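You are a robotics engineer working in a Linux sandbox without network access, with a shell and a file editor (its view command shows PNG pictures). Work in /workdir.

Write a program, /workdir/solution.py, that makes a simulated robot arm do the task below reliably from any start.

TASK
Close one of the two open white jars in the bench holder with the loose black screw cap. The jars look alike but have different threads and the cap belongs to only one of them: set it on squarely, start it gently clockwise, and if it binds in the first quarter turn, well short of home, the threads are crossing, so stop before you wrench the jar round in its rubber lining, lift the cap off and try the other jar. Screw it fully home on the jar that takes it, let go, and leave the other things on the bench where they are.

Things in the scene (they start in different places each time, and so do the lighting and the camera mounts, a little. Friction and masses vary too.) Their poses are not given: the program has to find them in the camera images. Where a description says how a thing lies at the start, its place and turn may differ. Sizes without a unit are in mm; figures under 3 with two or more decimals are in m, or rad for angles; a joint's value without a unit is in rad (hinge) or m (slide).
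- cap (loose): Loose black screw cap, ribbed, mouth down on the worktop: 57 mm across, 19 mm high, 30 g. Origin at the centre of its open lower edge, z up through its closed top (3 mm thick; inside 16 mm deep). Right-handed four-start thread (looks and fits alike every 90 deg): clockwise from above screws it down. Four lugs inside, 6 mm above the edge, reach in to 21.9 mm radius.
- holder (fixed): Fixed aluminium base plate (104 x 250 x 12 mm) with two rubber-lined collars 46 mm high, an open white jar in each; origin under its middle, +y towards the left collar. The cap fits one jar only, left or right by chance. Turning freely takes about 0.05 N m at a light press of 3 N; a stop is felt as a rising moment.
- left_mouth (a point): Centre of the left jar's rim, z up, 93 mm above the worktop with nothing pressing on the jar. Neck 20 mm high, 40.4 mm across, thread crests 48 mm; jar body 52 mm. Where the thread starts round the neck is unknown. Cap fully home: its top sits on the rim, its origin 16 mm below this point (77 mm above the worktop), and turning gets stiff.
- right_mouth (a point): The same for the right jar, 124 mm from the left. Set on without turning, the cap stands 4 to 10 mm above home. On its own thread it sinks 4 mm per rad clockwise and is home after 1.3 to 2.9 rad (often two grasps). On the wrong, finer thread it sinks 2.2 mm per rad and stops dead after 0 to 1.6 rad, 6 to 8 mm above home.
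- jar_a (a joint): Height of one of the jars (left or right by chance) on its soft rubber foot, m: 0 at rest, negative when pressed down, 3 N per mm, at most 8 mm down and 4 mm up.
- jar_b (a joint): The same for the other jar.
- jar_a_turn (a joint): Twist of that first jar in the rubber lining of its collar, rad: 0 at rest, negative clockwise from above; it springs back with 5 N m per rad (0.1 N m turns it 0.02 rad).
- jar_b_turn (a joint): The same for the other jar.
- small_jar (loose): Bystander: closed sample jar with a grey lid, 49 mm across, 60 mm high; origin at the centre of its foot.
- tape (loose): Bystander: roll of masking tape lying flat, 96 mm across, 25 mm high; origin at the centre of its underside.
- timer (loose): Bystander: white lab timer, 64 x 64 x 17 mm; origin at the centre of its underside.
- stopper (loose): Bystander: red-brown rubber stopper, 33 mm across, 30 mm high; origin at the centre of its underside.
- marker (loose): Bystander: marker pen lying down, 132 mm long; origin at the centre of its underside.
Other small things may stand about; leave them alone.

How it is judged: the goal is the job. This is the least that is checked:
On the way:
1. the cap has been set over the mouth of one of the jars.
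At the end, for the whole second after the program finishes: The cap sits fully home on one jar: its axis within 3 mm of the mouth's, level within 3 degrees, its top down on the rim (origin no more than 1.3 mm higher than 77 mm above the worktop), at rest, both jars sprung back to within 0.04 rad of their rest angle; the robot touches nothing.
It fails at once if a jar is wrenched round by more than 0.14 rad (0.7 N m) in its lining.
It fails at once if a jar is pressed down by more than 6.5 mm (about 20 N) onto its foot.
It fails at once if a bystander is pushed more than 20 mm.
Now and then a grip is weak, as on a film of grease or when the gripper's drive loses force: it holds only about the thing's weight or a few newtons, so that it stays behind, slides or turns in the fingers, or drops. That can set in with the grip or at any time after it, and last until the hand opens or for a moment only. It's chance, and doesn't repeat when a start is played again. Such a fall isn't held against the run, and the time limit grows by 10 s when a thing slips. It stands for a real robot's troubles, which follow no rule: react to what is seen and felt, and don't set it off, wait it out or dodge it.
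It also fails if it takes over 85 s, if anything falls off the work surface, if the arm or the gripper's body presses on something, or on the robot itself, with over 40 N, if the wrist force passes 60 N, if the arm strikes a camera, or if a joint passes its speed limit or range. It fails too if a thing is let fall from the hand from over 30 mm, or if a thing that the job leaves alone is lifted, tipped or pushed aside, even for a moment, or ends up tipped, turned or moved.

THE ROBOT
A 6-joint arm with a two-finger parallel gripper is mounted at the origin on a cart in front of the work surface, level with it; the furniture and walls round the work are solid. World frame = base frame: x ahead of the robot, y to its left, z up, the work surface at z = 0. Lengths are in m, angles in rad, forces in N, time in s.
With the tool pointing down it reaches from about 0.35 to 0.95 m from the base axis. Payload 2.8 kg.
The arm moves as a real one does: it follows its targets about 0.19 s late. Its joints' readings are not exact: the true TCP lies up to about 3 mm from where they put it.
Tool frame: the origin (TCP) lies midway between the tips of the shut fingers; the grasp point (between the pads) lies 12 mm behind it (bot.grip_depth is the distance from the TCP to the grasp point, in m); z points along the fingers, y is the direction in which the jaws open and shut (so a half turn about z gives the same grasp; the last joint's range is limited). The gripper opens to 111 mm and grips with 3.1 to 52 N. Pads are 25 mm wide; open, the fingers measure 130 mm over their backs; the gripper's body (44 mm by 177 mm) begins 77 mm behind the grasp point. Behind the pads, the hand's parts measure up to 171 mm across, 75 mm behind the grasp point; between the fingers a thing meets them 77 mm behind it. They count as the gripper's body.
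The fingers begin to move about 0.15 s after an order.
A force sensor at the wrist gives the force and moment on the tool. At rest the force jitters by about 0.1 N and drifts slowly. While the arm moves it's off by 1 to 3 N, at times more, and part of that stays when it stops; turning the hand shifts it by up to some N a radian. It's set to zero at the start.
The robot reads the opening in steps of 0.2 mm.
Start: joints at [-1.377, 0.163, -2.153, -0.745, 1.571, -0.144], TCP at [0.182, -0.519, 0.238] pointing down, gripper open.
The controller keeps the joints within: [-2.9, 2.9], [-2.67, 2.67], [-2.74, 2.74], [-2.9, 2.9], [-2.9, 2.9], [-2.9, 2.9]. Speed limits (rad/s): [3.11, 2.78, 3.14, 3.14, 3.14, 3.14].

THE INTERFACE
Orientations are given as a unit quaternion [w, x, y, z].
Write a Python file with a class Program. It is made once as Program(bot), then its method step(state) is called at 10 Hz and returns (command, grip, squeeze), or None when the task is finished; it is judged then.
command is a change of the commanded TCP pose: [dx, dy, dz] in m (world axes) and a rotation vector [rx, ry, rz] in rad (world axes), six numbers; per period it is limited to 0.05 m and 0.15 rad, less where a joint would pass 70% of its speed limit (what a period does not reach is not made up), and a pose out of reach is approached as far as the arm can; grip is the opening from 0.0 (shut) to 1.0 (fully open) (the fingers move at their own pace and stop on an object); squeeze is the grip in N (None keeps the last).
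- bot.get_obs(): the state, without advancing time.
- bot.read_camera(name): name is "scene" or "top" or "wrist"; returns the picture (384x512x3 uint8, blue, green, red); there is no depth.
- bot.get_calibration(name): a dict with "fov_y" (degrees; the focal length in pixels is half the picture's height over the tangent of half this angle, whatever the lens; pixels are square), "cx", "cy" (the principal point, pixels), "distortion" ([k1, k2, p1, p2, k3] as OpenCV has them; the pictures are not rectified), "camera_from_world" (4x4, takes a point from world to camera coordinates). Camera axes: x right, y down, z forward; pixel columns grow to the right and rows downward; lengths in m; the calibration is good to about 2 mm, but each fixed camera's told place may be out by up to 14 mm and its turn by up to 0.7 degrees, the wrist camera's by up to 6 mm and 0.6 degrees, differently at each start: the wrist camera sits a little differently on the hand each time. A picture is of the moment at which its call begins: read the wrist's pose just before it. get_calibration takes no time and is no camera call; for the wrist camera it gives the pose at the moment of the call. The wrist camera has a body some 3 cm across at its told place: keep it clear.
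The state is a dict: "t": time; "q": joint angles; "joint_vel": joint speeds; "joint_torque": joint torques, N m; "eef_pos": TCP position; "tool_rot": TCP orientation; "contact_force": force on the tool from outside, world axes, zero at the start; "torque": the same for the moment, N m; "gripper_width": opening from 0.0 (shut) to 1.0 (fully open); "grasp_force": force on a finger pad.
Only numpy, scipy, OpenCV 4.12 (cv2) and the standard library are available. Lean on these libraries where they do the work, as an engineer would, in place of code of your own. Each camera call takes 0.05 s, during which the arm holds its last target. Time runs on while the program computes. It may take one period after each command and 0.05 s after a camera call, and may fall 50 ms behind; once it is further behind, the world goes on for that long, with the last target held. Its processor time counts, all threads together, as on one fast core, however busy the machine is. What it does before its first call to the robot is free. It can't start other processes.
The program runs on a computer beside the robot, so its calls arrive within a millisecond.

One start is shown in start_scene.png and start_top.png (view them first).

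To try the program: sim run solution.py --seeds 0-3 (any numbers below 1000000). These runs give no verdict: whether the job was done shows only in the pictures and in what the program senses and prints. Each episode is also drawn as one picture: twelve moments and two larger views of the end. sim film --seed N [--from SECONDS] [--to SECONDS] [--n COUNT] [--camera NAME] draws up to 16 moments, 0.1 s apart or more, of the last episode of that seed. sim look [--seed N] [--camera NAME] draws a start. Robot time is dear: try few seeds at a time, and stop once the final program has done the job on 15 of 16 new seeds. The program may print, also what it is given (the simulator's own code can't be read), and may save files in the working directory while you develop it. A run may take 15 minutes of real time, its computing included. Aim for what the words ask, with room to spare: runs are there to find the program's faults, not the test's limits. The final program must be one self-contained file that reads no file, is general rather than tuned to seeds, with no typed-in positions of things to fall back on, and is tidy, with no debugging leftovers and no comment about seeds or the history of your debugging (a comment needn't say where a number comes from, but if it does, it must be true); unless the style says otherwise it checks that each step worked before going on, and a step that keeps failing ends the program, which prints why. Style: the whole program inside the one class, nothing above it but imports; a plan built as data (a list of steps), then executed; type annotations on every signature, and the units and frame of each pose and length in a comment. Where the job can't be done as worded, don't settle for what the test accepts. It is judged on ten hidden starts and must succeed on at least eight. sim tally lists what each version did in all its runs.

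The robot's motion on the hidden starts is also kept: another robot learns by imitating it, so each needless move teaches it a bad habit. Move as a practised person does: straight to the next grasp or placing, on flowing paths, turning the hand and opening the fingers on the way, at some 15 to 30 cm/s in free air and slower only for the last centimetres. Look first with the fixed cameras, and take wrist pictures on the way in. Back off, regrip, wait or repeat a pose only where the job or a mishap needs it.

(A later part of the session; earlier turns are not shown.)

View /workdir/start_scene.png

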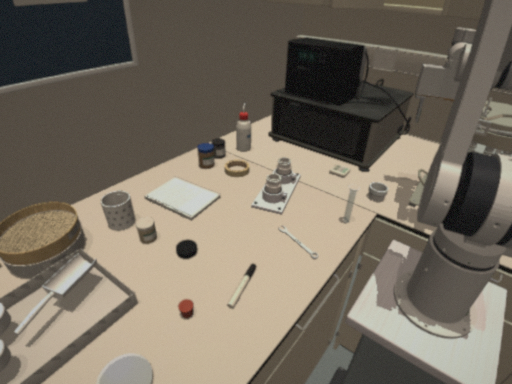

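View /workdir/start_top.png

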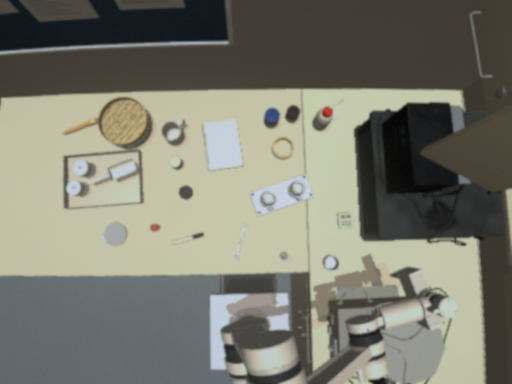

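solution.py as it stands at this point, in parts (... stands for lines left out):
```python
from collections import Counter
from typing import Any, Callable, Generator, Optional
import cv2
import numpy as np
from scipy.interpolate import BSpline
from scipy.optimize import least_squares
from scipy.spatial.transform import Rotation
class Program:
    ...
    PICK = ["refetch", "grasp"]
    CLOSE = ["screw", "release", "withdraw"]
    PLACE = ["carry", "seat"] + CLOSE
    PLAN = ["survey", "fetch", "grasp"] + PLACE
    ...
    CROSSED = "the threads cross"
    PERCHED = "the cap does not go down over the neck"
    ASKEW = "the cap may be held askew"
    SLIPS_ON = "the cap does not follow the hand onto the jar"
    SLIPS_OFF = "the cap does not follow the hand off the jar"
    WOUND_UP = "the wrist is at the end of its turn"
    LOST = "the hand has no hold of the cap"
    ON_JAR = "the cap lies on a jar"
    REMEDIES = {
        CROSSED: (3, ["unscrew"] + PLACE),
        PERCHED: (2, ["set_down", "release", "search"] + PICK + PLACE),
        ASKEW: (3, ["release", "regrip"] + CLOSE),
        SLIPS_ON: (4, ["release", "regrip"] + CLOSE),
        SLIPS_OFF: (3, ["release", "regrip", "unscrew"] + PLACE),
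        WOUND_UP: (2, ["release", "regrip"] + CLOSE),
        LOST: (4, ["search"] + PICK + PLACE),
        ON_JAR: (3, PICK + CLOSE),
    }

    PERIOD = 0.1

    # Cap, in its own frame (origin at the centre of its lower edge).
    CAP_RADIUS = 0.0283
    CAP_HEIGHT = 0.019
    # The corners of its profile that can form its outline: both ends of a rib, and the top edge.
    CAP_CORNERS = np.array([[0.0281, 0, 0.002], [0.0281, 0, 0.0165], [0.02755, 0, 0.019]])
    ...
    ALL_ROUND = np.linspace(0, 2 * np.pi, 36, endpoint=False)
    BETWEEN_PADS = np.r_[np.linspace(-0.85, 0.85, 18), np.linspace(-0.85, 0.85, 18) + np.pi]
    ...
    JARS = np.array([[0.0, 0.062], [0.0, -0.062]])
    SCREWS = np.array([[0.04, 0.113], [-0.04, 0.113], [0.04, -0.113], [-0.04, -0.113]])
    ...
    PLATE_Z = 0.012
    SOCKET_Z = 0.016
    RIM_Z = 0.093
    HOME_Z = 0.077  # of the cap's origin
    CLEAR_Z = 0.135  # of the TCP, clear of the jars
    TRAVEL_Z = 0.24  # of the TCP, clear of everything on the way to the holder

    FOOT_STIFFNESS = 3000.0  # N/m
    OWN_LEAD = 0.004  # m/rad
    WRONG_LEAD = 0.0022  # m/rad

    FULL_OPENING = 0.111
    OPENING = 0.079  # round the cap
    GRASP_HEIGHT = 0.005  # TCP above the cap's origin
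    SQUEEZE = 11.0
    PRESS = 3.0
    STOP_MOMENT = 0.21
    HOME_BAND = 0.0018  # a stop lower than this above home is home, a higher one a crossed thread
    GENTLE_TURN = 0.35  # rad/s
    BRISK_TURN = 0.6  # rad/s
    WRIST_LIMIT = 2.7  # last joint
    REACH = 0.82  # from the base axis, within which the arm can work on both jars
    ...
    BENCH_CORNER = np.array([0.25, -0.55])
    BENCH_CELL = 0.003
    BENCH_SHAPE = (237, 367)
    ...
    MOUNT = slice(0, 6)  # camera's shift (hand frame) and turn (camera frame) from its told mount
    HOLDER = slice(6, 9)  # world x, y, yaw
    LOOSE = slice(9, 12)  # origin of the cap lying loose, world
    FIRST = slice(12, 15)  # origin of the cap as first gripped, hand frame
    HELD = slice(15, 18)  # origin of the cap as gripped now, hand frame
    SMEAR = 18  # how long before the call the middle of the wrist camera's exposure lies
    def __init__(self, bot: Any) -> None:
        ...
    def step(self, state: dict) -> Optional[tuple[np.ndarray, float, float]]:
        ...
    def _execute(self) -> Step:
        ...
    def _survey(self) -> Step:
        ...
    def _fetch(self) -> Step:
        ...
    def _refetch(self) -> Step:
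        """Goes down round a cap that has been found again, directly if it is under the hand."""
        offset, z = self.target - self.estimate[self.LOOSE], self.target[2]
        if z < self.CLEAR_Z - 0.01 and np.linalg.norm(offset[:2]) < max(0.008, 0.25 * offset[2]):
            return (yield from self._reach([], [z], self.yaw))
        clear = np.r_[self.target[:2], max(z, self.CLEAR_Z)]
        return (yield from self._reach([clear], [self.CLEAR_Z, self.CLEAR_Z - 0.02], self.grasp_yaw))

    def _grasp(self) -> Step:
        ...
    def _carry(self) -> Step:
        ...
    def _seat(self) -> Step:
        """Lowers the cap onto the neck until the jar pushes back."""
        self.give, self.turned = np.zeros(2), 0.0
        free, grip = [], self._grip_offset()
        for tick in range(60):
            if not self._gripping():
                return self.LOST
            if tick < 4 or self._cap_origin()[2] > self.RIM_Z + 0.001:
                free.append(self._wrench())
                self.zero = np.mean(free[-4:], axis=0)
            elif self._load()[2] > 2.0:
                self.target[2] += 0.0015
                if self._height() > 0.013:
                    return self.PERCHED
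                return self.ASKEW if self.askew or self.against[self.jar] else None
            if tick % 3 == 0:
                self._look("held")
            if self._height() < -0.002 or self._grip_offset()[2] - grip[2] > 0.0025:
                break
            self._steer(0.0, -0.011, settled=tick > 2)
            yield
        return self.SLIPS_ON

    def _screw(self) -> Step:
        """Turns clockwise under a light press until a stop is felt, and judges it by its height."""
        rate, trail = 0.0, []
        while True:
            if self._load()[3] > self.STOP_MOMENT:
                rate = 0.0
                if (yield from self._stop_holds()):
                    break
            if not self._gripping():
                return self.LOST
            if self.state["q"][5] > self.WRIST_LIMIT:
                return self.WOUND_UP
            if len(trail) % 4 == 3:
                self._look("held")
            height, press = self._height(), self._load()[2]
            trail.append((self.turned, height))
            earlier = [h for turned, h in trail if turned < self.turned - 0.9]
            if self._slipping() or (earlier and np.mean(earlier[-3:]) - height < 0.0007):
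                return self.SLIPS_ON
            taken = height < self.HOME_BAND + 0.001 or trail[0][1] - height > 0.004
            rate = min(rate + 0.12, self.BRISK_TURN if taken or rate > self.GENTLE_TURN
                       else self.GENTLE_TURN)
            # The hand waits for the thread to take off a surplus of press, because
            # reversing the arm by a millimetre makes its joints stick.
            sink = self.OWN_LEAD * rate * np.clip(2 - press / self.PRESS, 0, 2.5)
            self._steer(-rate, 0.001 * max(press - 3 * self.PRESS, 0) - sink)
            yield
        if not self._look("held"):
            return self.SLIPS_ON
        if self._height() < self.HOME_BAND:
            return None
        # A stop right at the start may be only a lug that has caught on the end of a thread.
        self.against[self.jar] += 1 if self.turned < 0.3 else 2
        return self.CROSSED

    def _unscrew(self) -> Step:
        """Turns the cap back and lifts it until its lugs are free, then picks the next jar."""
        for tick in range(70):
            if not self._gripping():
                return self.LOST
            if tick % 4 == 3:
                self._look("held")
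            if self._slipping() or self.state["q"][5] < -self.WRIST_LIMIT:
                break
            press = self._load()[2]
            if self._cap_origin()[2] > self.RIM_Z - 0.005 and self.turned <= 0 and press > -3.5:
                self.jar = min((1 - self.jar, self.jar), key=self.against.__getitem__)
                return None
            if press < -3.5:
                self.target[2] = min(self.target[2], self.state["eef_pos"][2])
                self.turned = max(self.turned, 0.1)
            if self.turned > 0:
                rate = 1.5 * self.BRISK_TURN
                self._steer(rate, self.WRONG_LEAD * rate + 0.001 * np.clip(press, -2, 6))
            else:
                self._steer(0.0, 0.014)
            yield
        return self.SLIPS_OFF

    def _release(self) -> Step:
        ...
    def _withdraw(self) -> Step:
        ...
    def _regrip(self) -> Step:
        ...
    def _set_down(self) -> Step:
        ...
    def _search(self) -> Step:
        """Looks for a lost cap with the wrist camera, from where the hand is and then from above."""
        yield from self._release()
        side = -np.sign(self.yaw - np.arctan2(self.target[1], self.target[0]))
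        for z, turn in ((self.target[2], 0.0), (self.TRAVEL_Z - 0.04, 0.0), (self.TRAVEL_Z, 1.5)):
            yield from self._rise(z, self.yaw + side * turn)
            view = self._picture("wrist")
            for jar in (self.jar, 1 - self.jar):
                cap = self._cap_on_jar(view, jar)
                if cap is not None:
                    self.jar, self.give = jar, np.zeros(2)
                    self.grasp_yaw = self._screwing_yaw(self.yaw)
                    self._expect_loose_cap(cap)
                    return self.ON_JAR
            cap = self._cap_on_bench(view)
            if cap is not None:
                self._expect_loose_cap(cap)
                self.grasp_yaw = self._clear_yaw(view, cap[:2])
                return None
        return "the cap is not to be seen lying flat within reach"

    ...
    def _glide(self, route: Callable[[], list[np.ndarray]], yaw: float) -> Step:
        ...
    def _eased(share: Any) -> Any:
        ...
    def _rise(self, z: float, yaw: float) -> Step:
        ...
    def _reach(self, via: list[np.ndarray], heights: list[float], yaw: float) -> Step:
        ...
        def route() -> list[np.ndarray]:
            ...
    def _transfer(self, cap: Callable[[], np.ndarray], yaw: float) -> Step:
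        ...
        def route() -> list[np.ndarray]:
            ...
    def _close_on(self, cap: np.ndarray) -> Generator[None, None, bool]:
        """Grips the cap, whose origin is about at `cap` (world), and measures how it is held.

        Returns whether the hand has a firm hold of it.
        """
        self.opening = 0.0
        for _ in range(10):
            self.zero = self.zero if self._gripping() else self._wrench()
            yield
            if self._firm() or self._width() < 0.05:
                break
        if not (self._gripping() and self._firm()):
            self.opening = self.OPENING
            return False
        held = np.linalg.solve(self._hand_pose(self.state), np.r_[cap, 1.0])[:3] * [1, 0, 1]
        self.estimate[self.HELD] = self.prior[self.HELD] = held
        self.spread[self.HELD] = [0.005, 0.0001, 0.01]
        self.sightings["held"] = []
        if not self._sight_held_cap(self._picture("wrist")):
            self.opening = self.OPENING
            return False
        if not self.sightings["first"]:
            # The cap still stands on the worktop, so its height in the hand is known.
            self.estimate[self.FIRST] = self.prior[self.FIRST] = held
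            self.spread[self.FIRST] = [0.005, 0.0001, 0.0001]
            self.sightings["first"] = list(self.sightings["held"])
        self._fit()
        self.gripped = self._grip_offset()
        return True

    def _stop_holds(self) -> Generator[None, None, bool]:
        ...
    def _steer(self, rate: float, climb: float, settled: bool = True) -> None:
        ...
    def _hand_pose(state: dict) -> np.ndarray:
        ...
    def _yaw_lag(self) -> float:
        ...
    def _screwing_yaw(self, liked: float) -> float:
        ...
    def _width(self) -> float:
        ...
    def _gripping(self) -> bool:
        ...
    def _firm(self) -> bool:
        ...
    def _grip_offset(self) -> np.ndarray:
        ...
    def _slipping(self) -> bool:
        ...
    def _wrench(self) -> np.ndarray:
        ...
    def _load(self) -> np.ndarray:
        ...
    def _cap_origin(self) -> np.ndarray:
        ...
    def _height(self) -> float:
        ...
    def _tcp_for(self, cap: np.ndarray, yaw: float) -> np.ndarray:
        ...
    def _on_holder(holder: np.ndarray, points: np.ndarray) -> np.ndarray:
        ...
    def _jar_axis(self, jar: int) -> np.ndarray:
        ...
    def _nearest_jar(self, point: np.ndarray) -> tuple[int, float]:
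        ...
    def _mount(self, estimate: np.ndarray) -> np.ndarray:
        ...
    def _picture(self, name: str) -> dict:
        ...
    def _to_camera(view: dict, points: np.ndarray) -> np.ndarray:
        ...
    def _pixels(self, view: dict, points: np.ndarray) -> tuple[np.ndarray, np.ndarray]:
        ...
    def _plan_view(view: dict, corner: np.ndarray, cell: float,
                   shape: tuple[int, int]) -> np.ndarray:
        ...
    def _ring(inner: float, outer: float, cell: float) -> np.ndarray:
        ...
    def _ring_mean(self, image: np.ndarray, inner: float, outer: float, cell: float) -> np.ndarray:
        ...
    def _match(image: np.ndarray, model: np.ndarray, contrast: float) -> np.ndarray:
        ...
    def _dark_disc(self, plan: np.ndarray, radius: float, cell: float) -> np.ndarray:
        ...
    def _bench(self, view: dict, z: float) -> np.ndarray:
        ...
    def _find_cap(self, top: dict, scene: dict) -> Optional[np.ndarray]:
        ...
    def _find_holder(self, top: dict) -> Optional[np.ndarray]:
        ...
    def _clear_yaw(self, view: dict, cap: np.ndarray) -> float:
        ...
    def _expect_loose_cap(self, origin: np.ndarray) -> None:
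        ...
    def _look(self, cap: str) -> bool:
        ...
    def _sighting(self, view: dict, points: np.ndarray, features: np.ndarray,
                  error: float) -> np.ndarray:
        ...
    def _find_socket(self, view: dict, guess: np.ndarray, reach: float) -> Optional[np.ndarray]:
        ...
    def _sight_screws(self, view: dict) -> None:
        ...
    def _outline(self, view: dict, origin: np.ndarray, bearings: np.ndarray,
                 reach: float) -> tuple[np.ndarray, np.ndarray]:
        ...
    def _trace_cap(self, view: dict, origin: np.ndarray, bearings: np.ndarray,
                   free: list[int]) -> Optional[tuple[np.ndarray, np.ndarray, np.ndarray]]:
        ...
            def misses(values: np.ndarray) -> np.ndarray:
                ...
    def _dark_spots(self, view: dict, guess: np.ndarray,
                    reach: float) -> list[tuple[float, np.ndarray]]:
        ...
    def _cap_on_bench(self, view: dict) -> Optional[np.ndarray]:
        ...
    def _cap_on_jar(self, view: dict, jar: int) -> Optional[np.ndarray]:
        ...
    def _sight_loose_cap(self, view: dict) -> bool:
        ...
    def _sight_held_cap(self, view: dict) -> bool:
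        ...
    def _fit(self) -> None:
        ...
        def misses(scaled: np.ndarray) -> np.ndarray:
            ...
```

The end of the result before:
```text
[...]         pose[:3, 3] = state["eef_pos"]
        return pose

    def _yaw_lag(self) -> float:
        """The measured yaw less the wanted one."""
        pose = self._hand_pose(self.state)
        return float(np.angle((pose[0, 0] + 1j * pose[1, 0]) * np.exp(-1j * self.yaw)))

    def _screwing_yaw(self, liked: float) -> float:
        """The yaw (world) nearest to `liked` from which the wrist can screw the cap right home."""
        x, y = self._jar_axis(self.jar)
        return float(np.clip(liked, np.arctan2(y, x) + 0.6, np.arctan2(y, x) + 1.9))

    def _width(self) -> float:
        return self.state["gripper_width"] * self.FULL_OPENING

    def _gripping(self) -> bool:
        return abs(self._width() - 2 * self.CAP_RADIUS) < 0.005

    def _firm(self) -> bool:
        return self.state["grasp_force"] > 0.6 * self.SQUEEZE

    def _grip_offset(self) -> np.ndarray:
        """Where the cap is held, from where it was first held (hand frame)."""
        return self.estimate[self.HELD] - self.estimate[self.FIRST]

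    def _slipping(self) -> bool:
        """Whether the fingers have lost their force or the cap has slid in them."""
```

```bash
cd /workdir; python3 - <<'E'
s=open('solution.py').read()
def rep(a,b):
    global s
    assert s.count(a)==1,a
    s=s.replace(a,b)
rep('''    REMEDIES = {''','''    ON_WRONG_JAR = "the cap has stayed on the wrong jar"\n    REMEDIES = {''')
rep('''        ON_JAR: (3, PICK + CLOSE),\n''','''        ON_JAR: (3, PICK + CLOSE),\n        ON_WRONG_JAR: (3, PICK + ["unscrew"] + PLACE),\n''')
rep('''                    return self.ON_JAR
''','''                    wrong = self.against[jar] > self.against[1 - jar]
                    return self.ON_WRONG_JAR if wrong else self.ON_JAR
''')
rep('''        for tick in range(70):''','''        self.turned = min(self.turned, self.WRONG_TURN)\n        for tick in range(70):''')
rep('''    WRONG_LEAD = 0.0022  # m/rad\n''','''    WRONG_LEAD = 0.0022  # m/rad\n    WRONG_TURN = 1.7  # the cap cannot have gone further than this on the wrong thread\n''')
rep('''        return (yield from self._reach([clear], [self.CLEAR_Z, self.CLEAR_Z - 0.02], self.grasp_yaw))''','''        heights = [self.CLEAR_Z, self.CLEAR_Z - 0.02]\n        return (yield from self._reach([clear], heights, self.grasp_yaw))''')
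rep("Looks for a lost cap with the wrist camera, from where the hand is and then from above.","Looks for a lost cap with the wrist camera, from here and then from higher up.")
rep('''            self.zero = self.zero if self._gripping() else self._wrench()
''','''            if not self._gripping():
                self.zero = self._wrench()
''')
open('solution.py','w').write(s)
E
cat > inj2.py <<'E'

class Program(Program):
    # first seat 5 mm off; force loss reported mid-unscrew; fingers let go while lifting off
    def _jar_axis(s,j):
        off=getattr(s,'tag','') in('carry','seat') and not any(m.startswith('seat') for m in s.marks)
        return super()._jar_axis(j)+(np.array([.005,0]) if off else 0)
    def _firm(s):
        if s.tag=='unscrew' and not hasattr(s,'a') and s.turned<.15: s.a=1; return False
        return super()._firm()
    def step(s,st):
        r=super().step(st)
        if r is not None and s.tag=='unscrew' and hasattr(s,'a') and not hasattr(s,'b') and s.turned<=0 and s._height()>.009 and any(m.startswith('regrip') for m in s.marks): s.b=st['t']
        if r is not None and hasattr(s,'b') and st['t']<s.b+.15: return r[0],.62,r[2]
        return r
E
python3 mk.py inj2.py; cp dev.py dev_inj.py; sim run dev_inj.py --seeds 116-117 | grep -v drawn; sed -n '520,$p' solution.py
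```

```text
seed 116: ran (37.43 s, 0.17 s of it while the program computed)
  peaks (forces smoothed over 0.04 s; joint_speed as a share of its limit): {'wrist_N': 7.61, 'joint_speed': 0.26}
  printed:
    At 9.1 s, step 'seat': the cap does not go down over the neck.
    At 19.4 s, step 'screw': the threads cross.
    At 19.8 s, step 'unscrew': the cap does not follow the hand off the jar.
    At 22.2 s, step 'carry': the hand has no hold of the cap.
    At 22.6 s, step 'search': the cap has stayed on the wrong jar.
    The cap is home on the right jar.
    r_152558336.pkl survey 0.0; fetch 4.9; grasp 5.3; carry 7.9; seat 9.1 h=13.6 turned=0.00; set_down 12.0; release 12.3; release 12.4; search 12.4; refetch 12.8; grasp 13.2; carry 15.8; seat 17.7 h=7.0 turned=0.00; screw 19.4 h=5.4 turned=0.38; unscrew 19.8 h=5.4 turned=0.11; release 20.1; regrip 21.0; unscrew 22.0 h=12.0 turned=-0.07; carry 22.2; release 22.6; search 22.6; refetch 23.3; grasp 23.7; unscrew 24.4 h=11.3 turned=-0.07; carry 26.0; seat 27.9 h=7.7 turned=0.00; screw 34.7 h=-1.9 turned=2.61; release 35.1; withdraw 36.0
    M 0.31 Fz -1.3..7.6 side 5.6 yaw 0.99 missed [] fetch [(0, 2), (0, 4), (0, 3), (0, 2), (1, 1), (1, 0), (1, 0), (1, 0), (1, 0)]
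seed 117: ran (40.48 s, 0.23 s of it while the program computed)
  peaks (forces smoothed over 0.04 s; joint_speed as a share of its limit): {'wrist_N': 7.03, 'joint_speed': 0.28}
  printed:
    At 5.7 s, step 'carry': the hand has no hold of the cap.
    At 11.8 s, step 'seat': the cap does not go down over the neck.
    At 20.5 s, step 'seat': the cap does not follow the hand onto the jar.
    At 24.8 s, step 'screw': the threads cross.
    At 25.6 s, step 'unscrew': the cap does not follow the hand off the jar.
    At 27.6 s, step 'carry': the hand has no hold of the cap.
    At 27.6 s, step 'search': the cap has stayed on the wrong jar.
    The cap is home on the right jar.
    r_145164797.pkl survey 0.0; fetch 4.8; grasp 5.2; carry 5.7; release 6.5; search 6.5; refetch 7.6; grasp 8.0; carry 10.6; seat 11.8 h=13.1 turned=0.00; set_down 14.6; release 14.9; release 15.0; search 15.0; refetch 15.4; grasp 15.8; carry 18.4; seat 20.5 h=7.7 turned=0.00; release 20.8; regrip 21.7; screw 24.8 h=5.8 turned=0.73; unscrew 25.6 h=6.1 turned=0.10; release 25.9; regrip 26.6; unscrew 27.4 h=11.4 turned=-0.08; carry 27.6; release 27.6; search 27.6; refetch 28.2; grasp 28.6; unscrew 29.3 h=11.7 turned=-0.08; carry 30.9; seat 32.9 h=5.1 turned=0.00; screw 37.8 h=-2.0 turned=1.89; release 38.1; withdraw 39.0
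    M 0.33 Fz -0.7..6.8 side 4.3 yaw 0.86 missed [] fetch [(0, 2), (0, 4), (0, 4), (0, 4), (0, 2), (1, 2), (1, 0), (1, 0), (1, 0)]
2 run
        return self.state["grasp_force"] > 0.6 * self.SQUEEZE

    def _grip_offset(self) -> np.ndarray:
        """Where the cap is held, from where it was first held (hand frame)."""
        return self.estimate[self.HELD] - self.estimate[self.FIRST]

    def _slipping(self) -> bool:
        """Whether the fingers have lost their force or the cap has slid in them."""
        return not self._firm() or np.linalg.norm(self._grip_offset() - self.gripped) > 0.003

    def _wrench(self) -> np.ndarray:
        """The force on the tool (world) and the moment about world z, as read."""
        return np.r_[self.state["contact_force"], self.state["torque"][2]]

    def _load(self) -> np.ndarray:
        """The part of the wrench that comes from touching the jar."""
        return self._wrench() - self.zero

    def _cap_origin(self) -> np.ndarray:
        """Where the held cap's origin is (world)."""
        return (self._hand_pose(self.state) @ np.r_[self.estimate[self.HELD], 1.0])[:3]

    def _height(self) -> float:
        """How far the held cap is above home, allowing for the give of the jar's foot."""
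        return self._cap_origin()[2] + self._load()[2] / self.FOOT_STIFFNESS - self.HOME_Z

    def _tcp_for(self, cap: np.ndarray, yaw: float) -> np.ndarray:
        """The TCP position that puts the held cap's origin at `cap` (both world)."""
        return cap - Rotation.from_euler("z", yaw).apply(self.estimate[self.HELD])

    @staticmethod
    def _on_holder(holder: np.ndarray, points: np.ndarray) -> np.ndarray:
        """Takes x, y from the holder frame to the world, for a holder at world x, y, yaw."""
        cos, sin = np.cos(holder[2]), np.sin(holder[2])
        return holder[:2] + points @ np.array([[cos, sin], [-sin, cos]])

    def _jar_axis(self, jar: int) -> np.ndarray:
        """World x, y of a jar's axis."""
        return self._on_holder(self.estimate[self.HOLDER], self.JARS[jar])

    def _nearest_jar(self, point: np.ndarray) -> tuple[int, float]:
        """The jar nearest to a world x, y, and the distance to its axis."""
        gaps = [float(np.linalg.norm(self._jar_axis(jar) - point)) for jar in (0, 1)]
        return int(np.argmin(gaps)), min(gaps)

    def _mount(self, estimate: np.ndarray) -> np.ndarray:
        """The wrist camera in the hand frame (4x4)."""
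        mount, error = self.told_mount.copy(), estimate[self.MOUNT]
        mount[:3, 3] += error[:3]
        mount[:3, :3] = mount[:3, :3] @ cv2.Rodrigues(error[3:])[0]
        return mount

    # --------------------------------------------------------------- pictures

    def _picture(self, name: str) -> dict:
        """Takes a picture.

        "pose" is the camera and "hand" the hand frame in the world (4x4); "motion" is the
        rate of change of "hand" and "speed" that of its position, m/s.
        """
        before, told = self.bot.get_obs(), self.bot.get_calibration(name)
        colour = self.bot.read_camera(name).astype(np.float32)
        after, hand = self.bot.get_obs(), self._hand_pose(before)
        motion = (self._hand_pose(after) - hand) / max(after["t"] - before["t"], 0.05)
        focal = colour.shape[0] / 2 / np.tan(np.radians(told["fov_y"]) / 2)
        if name == "wrist":
            pose = (hand - self.estimate[self.SMEAR] * motion) @ self._mount(self.estimate)
        else:
            pose = np.linalg.inv(told["camera_from_world"])
        return {"colour": np.log(colour + 8), "grey": cv2.cvtColor(colour, cv2.COLOR_BGR2GRAY),
                "lens": np.array([[focal, 0, told["cx"]], [0, focal, told["cy"]], [0, 0, 1]]),
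                "distortion": np.asarray(told["distortion"], float),
                "pose": pose, "hand": hand, "motion": motion,
                "speed": float(np.linalg.norm(motion[:3, 3]))}

    @staticmethod
    def _to_camera(view: dict, points: np.ndarray) -> np.ndarray:
        """Takes points to the camera frame from the frame that the view's pose is given in."""
        return (points - view["pose"][:3, 3]) @ view["pose"][:3, :3]

    def _pixels(self, view: dict, points: np.ndarray) -> tuple[np.ndarray, np.ndarray]:
        """Projects points; returns their pixels and whether these are in the picture."""
        local = self._to_camera(view, points.reshape(-1, 3))
        pixels = cv2.projectPoints(local, np.zeros(3), np.zeros(3), view["lens"],
                                   view["distortion"])[0][:, 0]
        size = np.array(view["grey"].shape[::-1])
        inside = ((pixels > 2) & (pixels < size - 3)).all(axis=1)
        inside &= np.linalg.norm(local[:, :2], axis=1) < 1.2 * local[:, 2]
        shape = points.shape[:-1]
        return pixels.reshape(*shape, 2).astype(np.float32), inside.reshape(shape)

    @staticmethod
    def _plan_view(view: dict, corner: np.ndarray, cell: float,
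                   shape: tuple[int, int]) -> np.ndarray:
        """Log colours on a level grid from `corner` (world): rows along x, columns along y."""
        grid = np.array([[0, cell, corner[0]], [cell, 0, corner[1]], [0, 0, corner[2]], [0, 0, 1]])
        camera_from_grid = (np.linalg.inv(view["pose"]) @ grid)[:3]
        maps = cv2.initUndistortRectifyMap(view["lens"], view["distortion"],
                                           np.linalg.inv(camera_from_grid), np.eye(3),
                                           shape[::-1], cv2.CV_32FC1)
        return cv2.remap(view["colour"], *maps, cv2.INTER_LINEAR, borderMode=cv2.BORDER_REPLICATE)

    @staticmethod
    def _ring(inner: float, outer: float, cell: float) -> np.ndarray:
        """A mask of the cells between two radii."""
        steps = np.arange(-int(outer / cell) - 1, int(outer / cell) + 2) * cell
        radius = np.hypot(*np.meshgrid(steps, steps))
        return ((radius >= inner) & (radius <= outer)).astype(np.uint8)

    def _ring_mean(self, image: np.ndarray, inner: float, outer: float, cell: float) -> np.ndarray:
        ring = self._ring(inner, outer, cell).astype(np.float32)
        return cv2.filter2D(image, -1, ring / ring.sum())

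    @staticmethod
    def _match(image: np.ndarray, model: np.ndarray, contrast: float) -> np.ndarray:
        """Correlates a model with an image, marking down matches fainter than `contrast`."""
        image = image - image.mean()
        strength = cv2.matchTemplate(image, (model - model.mean()) / model.var() / model.size,
                                     cv2.TM_CCORR)
        return (cv2.matchTemplate(image, model, cv2.TM_CCOEFF_NORMED)
                * np.clip(strength / contrast, 0, 1))

    def _dark_disc(self, plan: np.ndarray, radius: float, cell: float) -> np.ndarray:
        """How much each cell of a plan view looks like the middle of a dark disc, up to 1."""
        disc = np.pad(self._ring(0, radius, cell), int(0.011 / cell)).astype(np.float32)
        model = -cv2.GaussianBlur(disc, (0, 0), 0.003 / cell)
        return self._match(np.pad(plan.max(axis=2), len(model) // 2, mode="edge"), model, 0.55)

    # ---------------------------------------------------------- fixed cameras

    def _bench(self, view: dict, z: float) -> np.ndarray:
        """A plan view of the whole working area at world height z."""
        return self._plan_view(view, np.r_[self.BENCH_CORNER, z], self.BENCH_CELL, self.BENCH_SHAPE)

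    def _find_cap(self, top: dict, scene: dict) -> Optional[np.ndarray]:
        """World x, y of the low dark disc that both cameras see in the same place."""
        cell = self.BENCH_CELL
        above = self._dark_disc(self._bench(top, 0.012), self.CAP_RADIUS, cell)
        aslant = self._dark_disc(self._bench(scene, 0.012), self.CAP_RADIUS + 0.004, cell)
        score = above * cv2.dilate(aslant, self._ring(0, 0.04, cell))
        _, best, _, (column, row) = cv2.minMaxLoc(score)
        return self.BENCH_CORNER + cell * np.array([row, column]) if best > 0.6 else None

    def _find_holder(self, top: dict) -> Optional[np.ndarray]:
        """World x, y, yaw of the best match to four dark screws and two ringed white jars."""
        cell, margin = self.BENCH_CELL, 50
        plate, collars = (self._bench(top, z).max(axis=2) for z in (self.PLATE_Z, 0.05))
        around = (cv2.erode(plate, self._ring(0.0075, 0.0095, cell))
                  + self._ring_mean(plate, 0.0075, 0.0105, cell)) / 2
        screw = cv2.dilate(np.clip(around - plate, 0.01, 0.15), self._ring(0, 0.0045, cell))
        jar = self._ring_mean(collars, 0, 0.016, cell) - self._ring_mean(collars, 0.025, 0.033, cell)
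        jar = cv2.dilate(np.clip(jar, 0.01, 0.25), self._ring(0, 0.003, cell))
        screw, jar = (np.pad(cv2.GaussianBlur(np.log(m), (0, 0), 0.8), margin, constant_values=-5)
                      for m in (screw, jar))
        cues = [screw / 7] * 4 + [jar * 1.5 / 7] * 2
        rows, columns = self.BENCH_SHAPE
        places = self.BENCH_CORNER + cell * np.dstack(np.indices(self.BENCH_SHAPE))
        in_reach = np.uint8(np.linalg.norm(places, axis=2) < self.REACH)
        matches = []
        for yaw in np.arange(-np.pi / 2, np.pi / 2, 0.025):
            spots = self._on_holder(np.array([0, 0, yaw]), np.vstack([self.SCREWS, self.JARS]))
            shifts = np.rint(spots / cell).astype(int) + margin
            score = sum(cue[i:i + rows, j:j + columns] for cue, (i, j) in zip(cues, shifts))
            _, best, _, (column, row) = cv2.minMaxLoc(score, in_reach)
            matches.append((best, *places[row, column], yaw))
        best, *holder = max(matches)
        return np.array(holder) if np.exp(best) > 0.09 else None

    def _clear_yaw(self, view: dict, cap: np.ndarray) -> float:
        """A yaw at which the fingers come down on bare worktop beside `cap` (world x, y)."""
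        cell, half, liked = 0.002, 45, np.arctan2(cap[1], cap[0]) + 0.6
        plan = self._plan_view(view, np.r_[cap - half * cell, 0.01], cell, (2 * half + 1,) * 2)
        clutter = np.abs(plan - np.median(plan, axis=(0, 1))).max(axis=2)
        clutter = np.clip(clutter - 0.06, 0, 0.2) / 0.2
        cells = (np.dstack(np.indices(clutter.shape)) - half) * cell
        jars = self._on_holder(self.estimate[self.HOLDER], self.JARS) - cap
        costs = []
        for yaw in liked + np.linspace(-1.5, 1.5, 31):
            axes = np.array([[np.cos(yaw), -np.sin(yaw)], [np.sin(yaw), np.cos(yaw)]])
            finger = np.abs(np.abs(cells @ axes) - [0, 0.05]) < [0.02, 0.011]
            body_gap = np.linalg.norm(np.clip(np.abs(jars @ axes) - [0.022, 0.088], 0, None), axis=1)
            crowding = max(0.0, 1 - body_gap.min() / 0.035)
            costs.append((clutter[finger.all(axis=2)].mean() + 3 * crowding
                          + 0.1 * abs(yaw - liked), yaw))
        return float(min(costs)[1])

    # ----------------------------------------------------------- wrist camera

    def _expect_loose_cap(self, origin: np.ndarray) -> None:
        """Starts afresh on a loose cap, from a rough origin (world).

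        Its height is left to the pictures where it may be resting on the holder.
        """
        on_holder = self._nearest_jar(origin[:2])[1] < 0.1 and bool(self.sightings["first"])
        self.estimate[self.LOOSE] = self.prior[self.LOOSE] = origin * [1, 1, on_holder]
        self.spread[self.LOOSE] = [0.03, 0.03, 0.01 if on_holder else 0.0001]
        self.sightings["loose"] = []

    def _look(self, cap: str) -> bool:
        """Refines the estimate with a wrist picture; returns whether the cap was made out.

        `cap` is "loose" or "held".
        """
        view = self._picture("wrist")
        self._sight_screws(view)
        seen = self._sight_loose_cap(view) if cap == "loose" else self._sight_held_cap(view)
        self._fit()
        return seen

    def _sighting(self, view: dict, points: np.ndarray, features: np.ndarray,
                  error: float) -> np.ndarray:
        """Rows for the fit, one per point seen.

        Columns: the view's "hand" (12) and "motion" (12), the sight line (camera frame, 3), the
        feature (its thing's own frame, 3) and the expected error.
        """
        poses = np.r_[view["hand"][:3].ravel(), view["motion"][:3].ravel()]
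        return np.c_[np.tile(poses, (len(points), 1)), self._to_camera(view, points), features,
                     np.full(len(points), error)]

    def _find_socket(self, view: dict, guess: np.ndarray, reach: float) -> Optional[np.ndarray]:
        """The centre of a screw's socket within `reach` of `guess` (both world)."""
        cell, head, socket = 0.0004, 17, 8  # the last two are half-sizes in cells
        radius = np.hypot(*(np.indices((2 * head + 1,) * 2) - head)) * cell
        model = cv2.GaussianBlur(np.float32(-0.8 * (radius < 0.0049) - 0.4 * (radius < 0.0024)),
                                 (0, 0), 1.2)
        half = int(reach / cell) + head + 6
        corner = guess - [half * cell, half * cell, 0]
        plan = self._plan_view(view, corner, cell, (2 * half + 1,) * 2).mean(axis=2)
        _, fit, _, (column, row) = cv2.minMaxLoc(self._match(plan, model, 0.3))
        if fit < 0.62:
            return None
        trimmed = slice(head - socket, head + socket + 1)
        fits = self._match(plan[row + 3:row + 2 * head - 2, column + 3:column + 2 * head - 2],
                           model[trimmed, trimmed], 0.1)
        if fits.max() < 0.75:
            return None
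        weights = np.clip(fits - 0.7 * fits.max(), 0, None)
        centre = (np.indices(fits.shape) * weights).sum(axis=(1, 2)) / weights.sum()
        found = corner + np.r_[(centre + [row, column] + 3 + socket) * cell, 0]
        rim = found + 0.005 * np.array([[1, 0, 0], [-1, 0, 0], [0, 1, 0], [0, -1, 0]])
        return found if self._pixels(view, rim)[1].all() else None

    def _sight_screws(self, view: dict) -> None:
        """Records the holder's screws; the first time, two must agree on where the holder is."""
        known = bool(self.sightings["screws"])
        guesses = np.c_[self._on_holder(self.estimate[self.HOLDER], self.SCREWS),
                        np.full(4, self.SOCKET_Z)]
        found = {k: self._find_socket(view, guesses[k], 0.004 if known else 0.036)
                 for k in np.flatnonzero(self._pixels(view, guesses)[1])}
        found = {k: point for k, point in found.items() if point is not None}
        if not known:
            shifts = {k: point - guesses[k] for k, point in found.items()}
            found = {k: found[k] for k in found
                     if sum(np.linalg.norm(shifts[k] - s) < 0.007 for s in shifts.values()) > 1}
            if found:
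                self.estimate[self.HOLDER][:2] += np.mean([shifts[k] for k in found], axis=0)[:2]
        if found:
            features = np.c_[self.SCREWS[list(found)], np.full(len(found), self.SOCKET_Z)]
            error = 0.003 * view["pose"][2, 3] ** 2 + 0.002 * view["speed"]
            points = np.array(list(found.values()))
            self.sightings["screws"].append(self._sighting(view, points, features, error))

    def _outline(self, view: dict, origin: np.ndarray, bearings: np.ndarray,
                 reach: float) -> tuple[np.ndarray, np.ndarray]:
        """Traces the cap's dark outline within `reach` of where a cap at `origin` would have it.

        Returns the edge points, in the frame of the view's pose, and their CAP_CORNERS.
        """
        cell = 0.0002
        outward = np.c_[np.cos(bearings), np.sin(bearings), np.zeros(len(bearings))]
        eye = view["pose"][:3, 3] - origin
        spreads = ((self.CAP_CORNERS[:, 0] - (outward @ eye)[:, None])
                   / (eye[2] - self.CAP_CORNERS[:, 2]))
        corners = self.CAP_CORNERS[spreads.argmax(axis=1)]
        expected = origin + outward * corners[:, :1] + corners * [0, 0, 1]
        steps = np.arange(-reach, reach, cell)
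        pixels, inside = self._pixels(view, expected[:, None] + outward[:, None] * steps[:, None])
        light = cv2.remap(view["grey"], pixels, None, cv2.INTER_LINEAR)
        light = cv2.GaussianBlur(light, (9, 1), 1.5)
        ratio = (light[:, 10:] + 10) / (light[:, :-10] + 10)
        start = ratio.argmax(axis=1)
        window = start[:, None] + np.arange(11)
        rise = np.clip(np.diff(np.take_along_axis(light, window, axis=1)), 1e-6, None) ** 2
        offset = steps[start] + cell * (rise @ (np.arange(10) + 0.5)) / rise.sum(axis=1)
        good = inside.all(axis=1) & (ratio.max(axis=1) > 1.45)
        return (expected + outward * offset[:, None])[good], corners[good]

    def _trace_cap(self, view: dict, origin: np.ndarray, bearings: np.ndarray,
                   free: list[int]) -> Optional[tuple[np.ndarray, np.ndarray, np.ndarray]]:
        """Fits the cap to its outline by moving its origin along the axes in `free`.

        Returns the origin, the edge points and their CAP_CORNERS, or None if no cap is there.
        """
        origin, eye = origin.copy(), view["pose"][:3, 3]
        tolerance = 0.0008 + 0.008 * view["speed"]  # motion blur eats into the outline
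        for reach in (0.007, 0.0025):
            points, corners = self._outline(view, origin, bearings, reach)
            if len(points) < 0.5 * len(bearings):
                return None

            def misses(values: np.ndarray) -> np.ndarray:
                origin[free] = values
                scale = (origin[2] + corners[:, 2] - eye[2]) / (points[:, 2] - eye[2])
                hits = eye[:2] + (points - eye)[:, :2] * scale[:, None]
                return np.linalg.norm(hits - origin[:2], axis=1) - corners[:, 0]

            fit = least_squares(misses, origin[free], loss="soft_l1", f_scale=0.0003, max_nfev=12)
            good = np.abs(misses(fit.x)) < tolerance
        return (origin, points[good], corners[good]) if good.sum() > 0.6 * len(bearings) else None

    def _dark_spots(self, view: dict, guess: np.ndarray,
                    reach: float) -> list[tuple[float, np.ndarray]]:
        """Score and origin of the likeliest caps level with `guess` and within `reach` (world)."""
        cell, border = 0.002, 22
        half = int(reach / cell) + border
        corner = guess + [-half * cell, -half * cell, self.CAP_HEIGHT / 2]
        plan = self._plan_view(view, corner, cell, (2 * half + 1,) * 2)
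        score = self._dark_disc(plan, self.CAP_RADIUS + 0.001, cell)
        score = score[border:-border, border:-border].copy()
        spots = []
        for _ in range(4):
            _, best, _, (column, row) = cv2.minMaxLoc(score)
            place = corner[:2] + cell * (np.array([row, column]) + border)
            spots.append((best, np.r_[place, guess[2]]))
            cv2.circle(score, (column, row), 12, 0, -1)
        return spots

    def _cap_on_bench(self, view: dict) -> Optional[np.ndarray]:
        """The cap's origin (world), if it is seen lying flat on the worktop or the holder's plate."""
        for score, spot in self._dark_spots(view, np.r_[self.target[:2], 0.0], 0.24):
            traced = self._trace_cap(view, spot, self.ALL_ROUND, [0, 1, 2]) if score > 0.4 else None
            if traced is not None and abs(traced[0][2]) < 2 * self.PLATE_Z:
                return traced[0]
        return None

    def _cap_on_jar(self, view: dict, jar: int) -> Optional[np.ndarray]:
        """The cap's origin (world), if it is seen to sit on that jar."""
        middle = np.r_[self._jar_axis(jar), self.HOME_Z + 0.005]
        traced = self._trace_cap(view, middle, self.ALL_ROUND, [0, 1, 2])
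        if traced is None or (np.abs(traced[0] - middle) > [0.006, 0.006, 0.012]).any():
            return None
        return traced[0]

    def _sight_loose_cap(self, view: dict) -> bool:
        """Records the outline of the loose cap; returns whether it was made out."""
        origin = self.estimate[self.LOOSE]
        if not self.sightings["loose"] and origin[2] < 2 * self.PLATE_Z:
            score, spot = self._dark_spots(view, origin, 0.045)[0]
            if score > 0.75 and self._pixels(view, spot + 0.03 * np.r_[np.eye(3), -np.eye(3)])[1].all():
                self.estimate[self.LOOSE] = self.prior[self.LOOSE] = spot
        traced = self._trace_cap(view, origin, self.ALL_ROUND, [0, 1])
        if traced is None:
            return False
        _, points, corners = traced
        error = 0.0006 + 0.01 * (view["pose"][2, 3] - origin[2]) ** 2 + 0.012 * view["speed"]
        self.sightings["loose"].append(self._sighting(view, points, corners, error))
        return True

    def _sight_held_cap(self, view: dict) -> bool:
        """Records the outline of the cap in the hand; returns whether it was made out."""
        view = {**view, "pose": self._mount(self.estimate), "hand": np.eye(4),
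                "motion": np.zeros((4, 4)), "speed": 0.0}
        traced = self._trace_cap(view, self.estimate[self.HELD], self.BETWEEN_PADS, [0, 1, 2])
        if traced is None:
            return False
        _, points, corners = traced
        self.sightings["held"] = [self._sighting(view, points, corners, 0.0004)]
        return True

    def _fit(self) -> None:
        """Fits the camera's mount, the holder and the cap to all sightings at once."""
        tables = {kind: np.vstack(rows) for kind, rows in self.sightings.items() if rows}
        origins = {"loose": self.LOOSE, "first": self.FIRST, "held": self.HELD}

        def misses(scaled: np.ndarray) -> np.ndarray:
            estimate = self.prior + scaled * self.spread
            mount, parts = self._mount(estimate), [scaled]
            for kind, rows in tables.items():
                hands = (rows[:, :12] - estimate[self.SMEAR] * rows[:, 12:24]).reshape(-1, 3, 4)
                features, errors = rows[:, 27:30], rows[:, 30]
                eyes = hands @ mount[:, 3]
                lines = np.einsum("nij,nj->ni", hands[:, :, :3], rows[:, 24:27] @ mount[:3, :3].T)
                origin = estimate[origins[kind]] if kind in origins else np.zeros(3)
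                scale = (origin[2] + features[:, 2] - eyes[:, 2]) / lines[:, 2]
                hits = eyes[:, :2] + lines[:, :2] * scale[:, None] - origin[:2]
                if kind == "screws":
                    miss = hits - self._on_holder(estimate[self.HOLDER], features[:, :2])
                    parts.append((miss / errors[:, None]).ravel())
                else:
                    parts.append((np.linalg.norm(hits, axis=1) - features[:, 0]) / errors)
            return np.concatenate(parts)

        fit = least_squares(misses, (self.estimate - self.prior) / self.spread, loss="soft_l1",
                            f_scale=1.5, ftol=1e-4, max_nfev=10)
        self.estimate = self.prior + fit.x * self.spread
```

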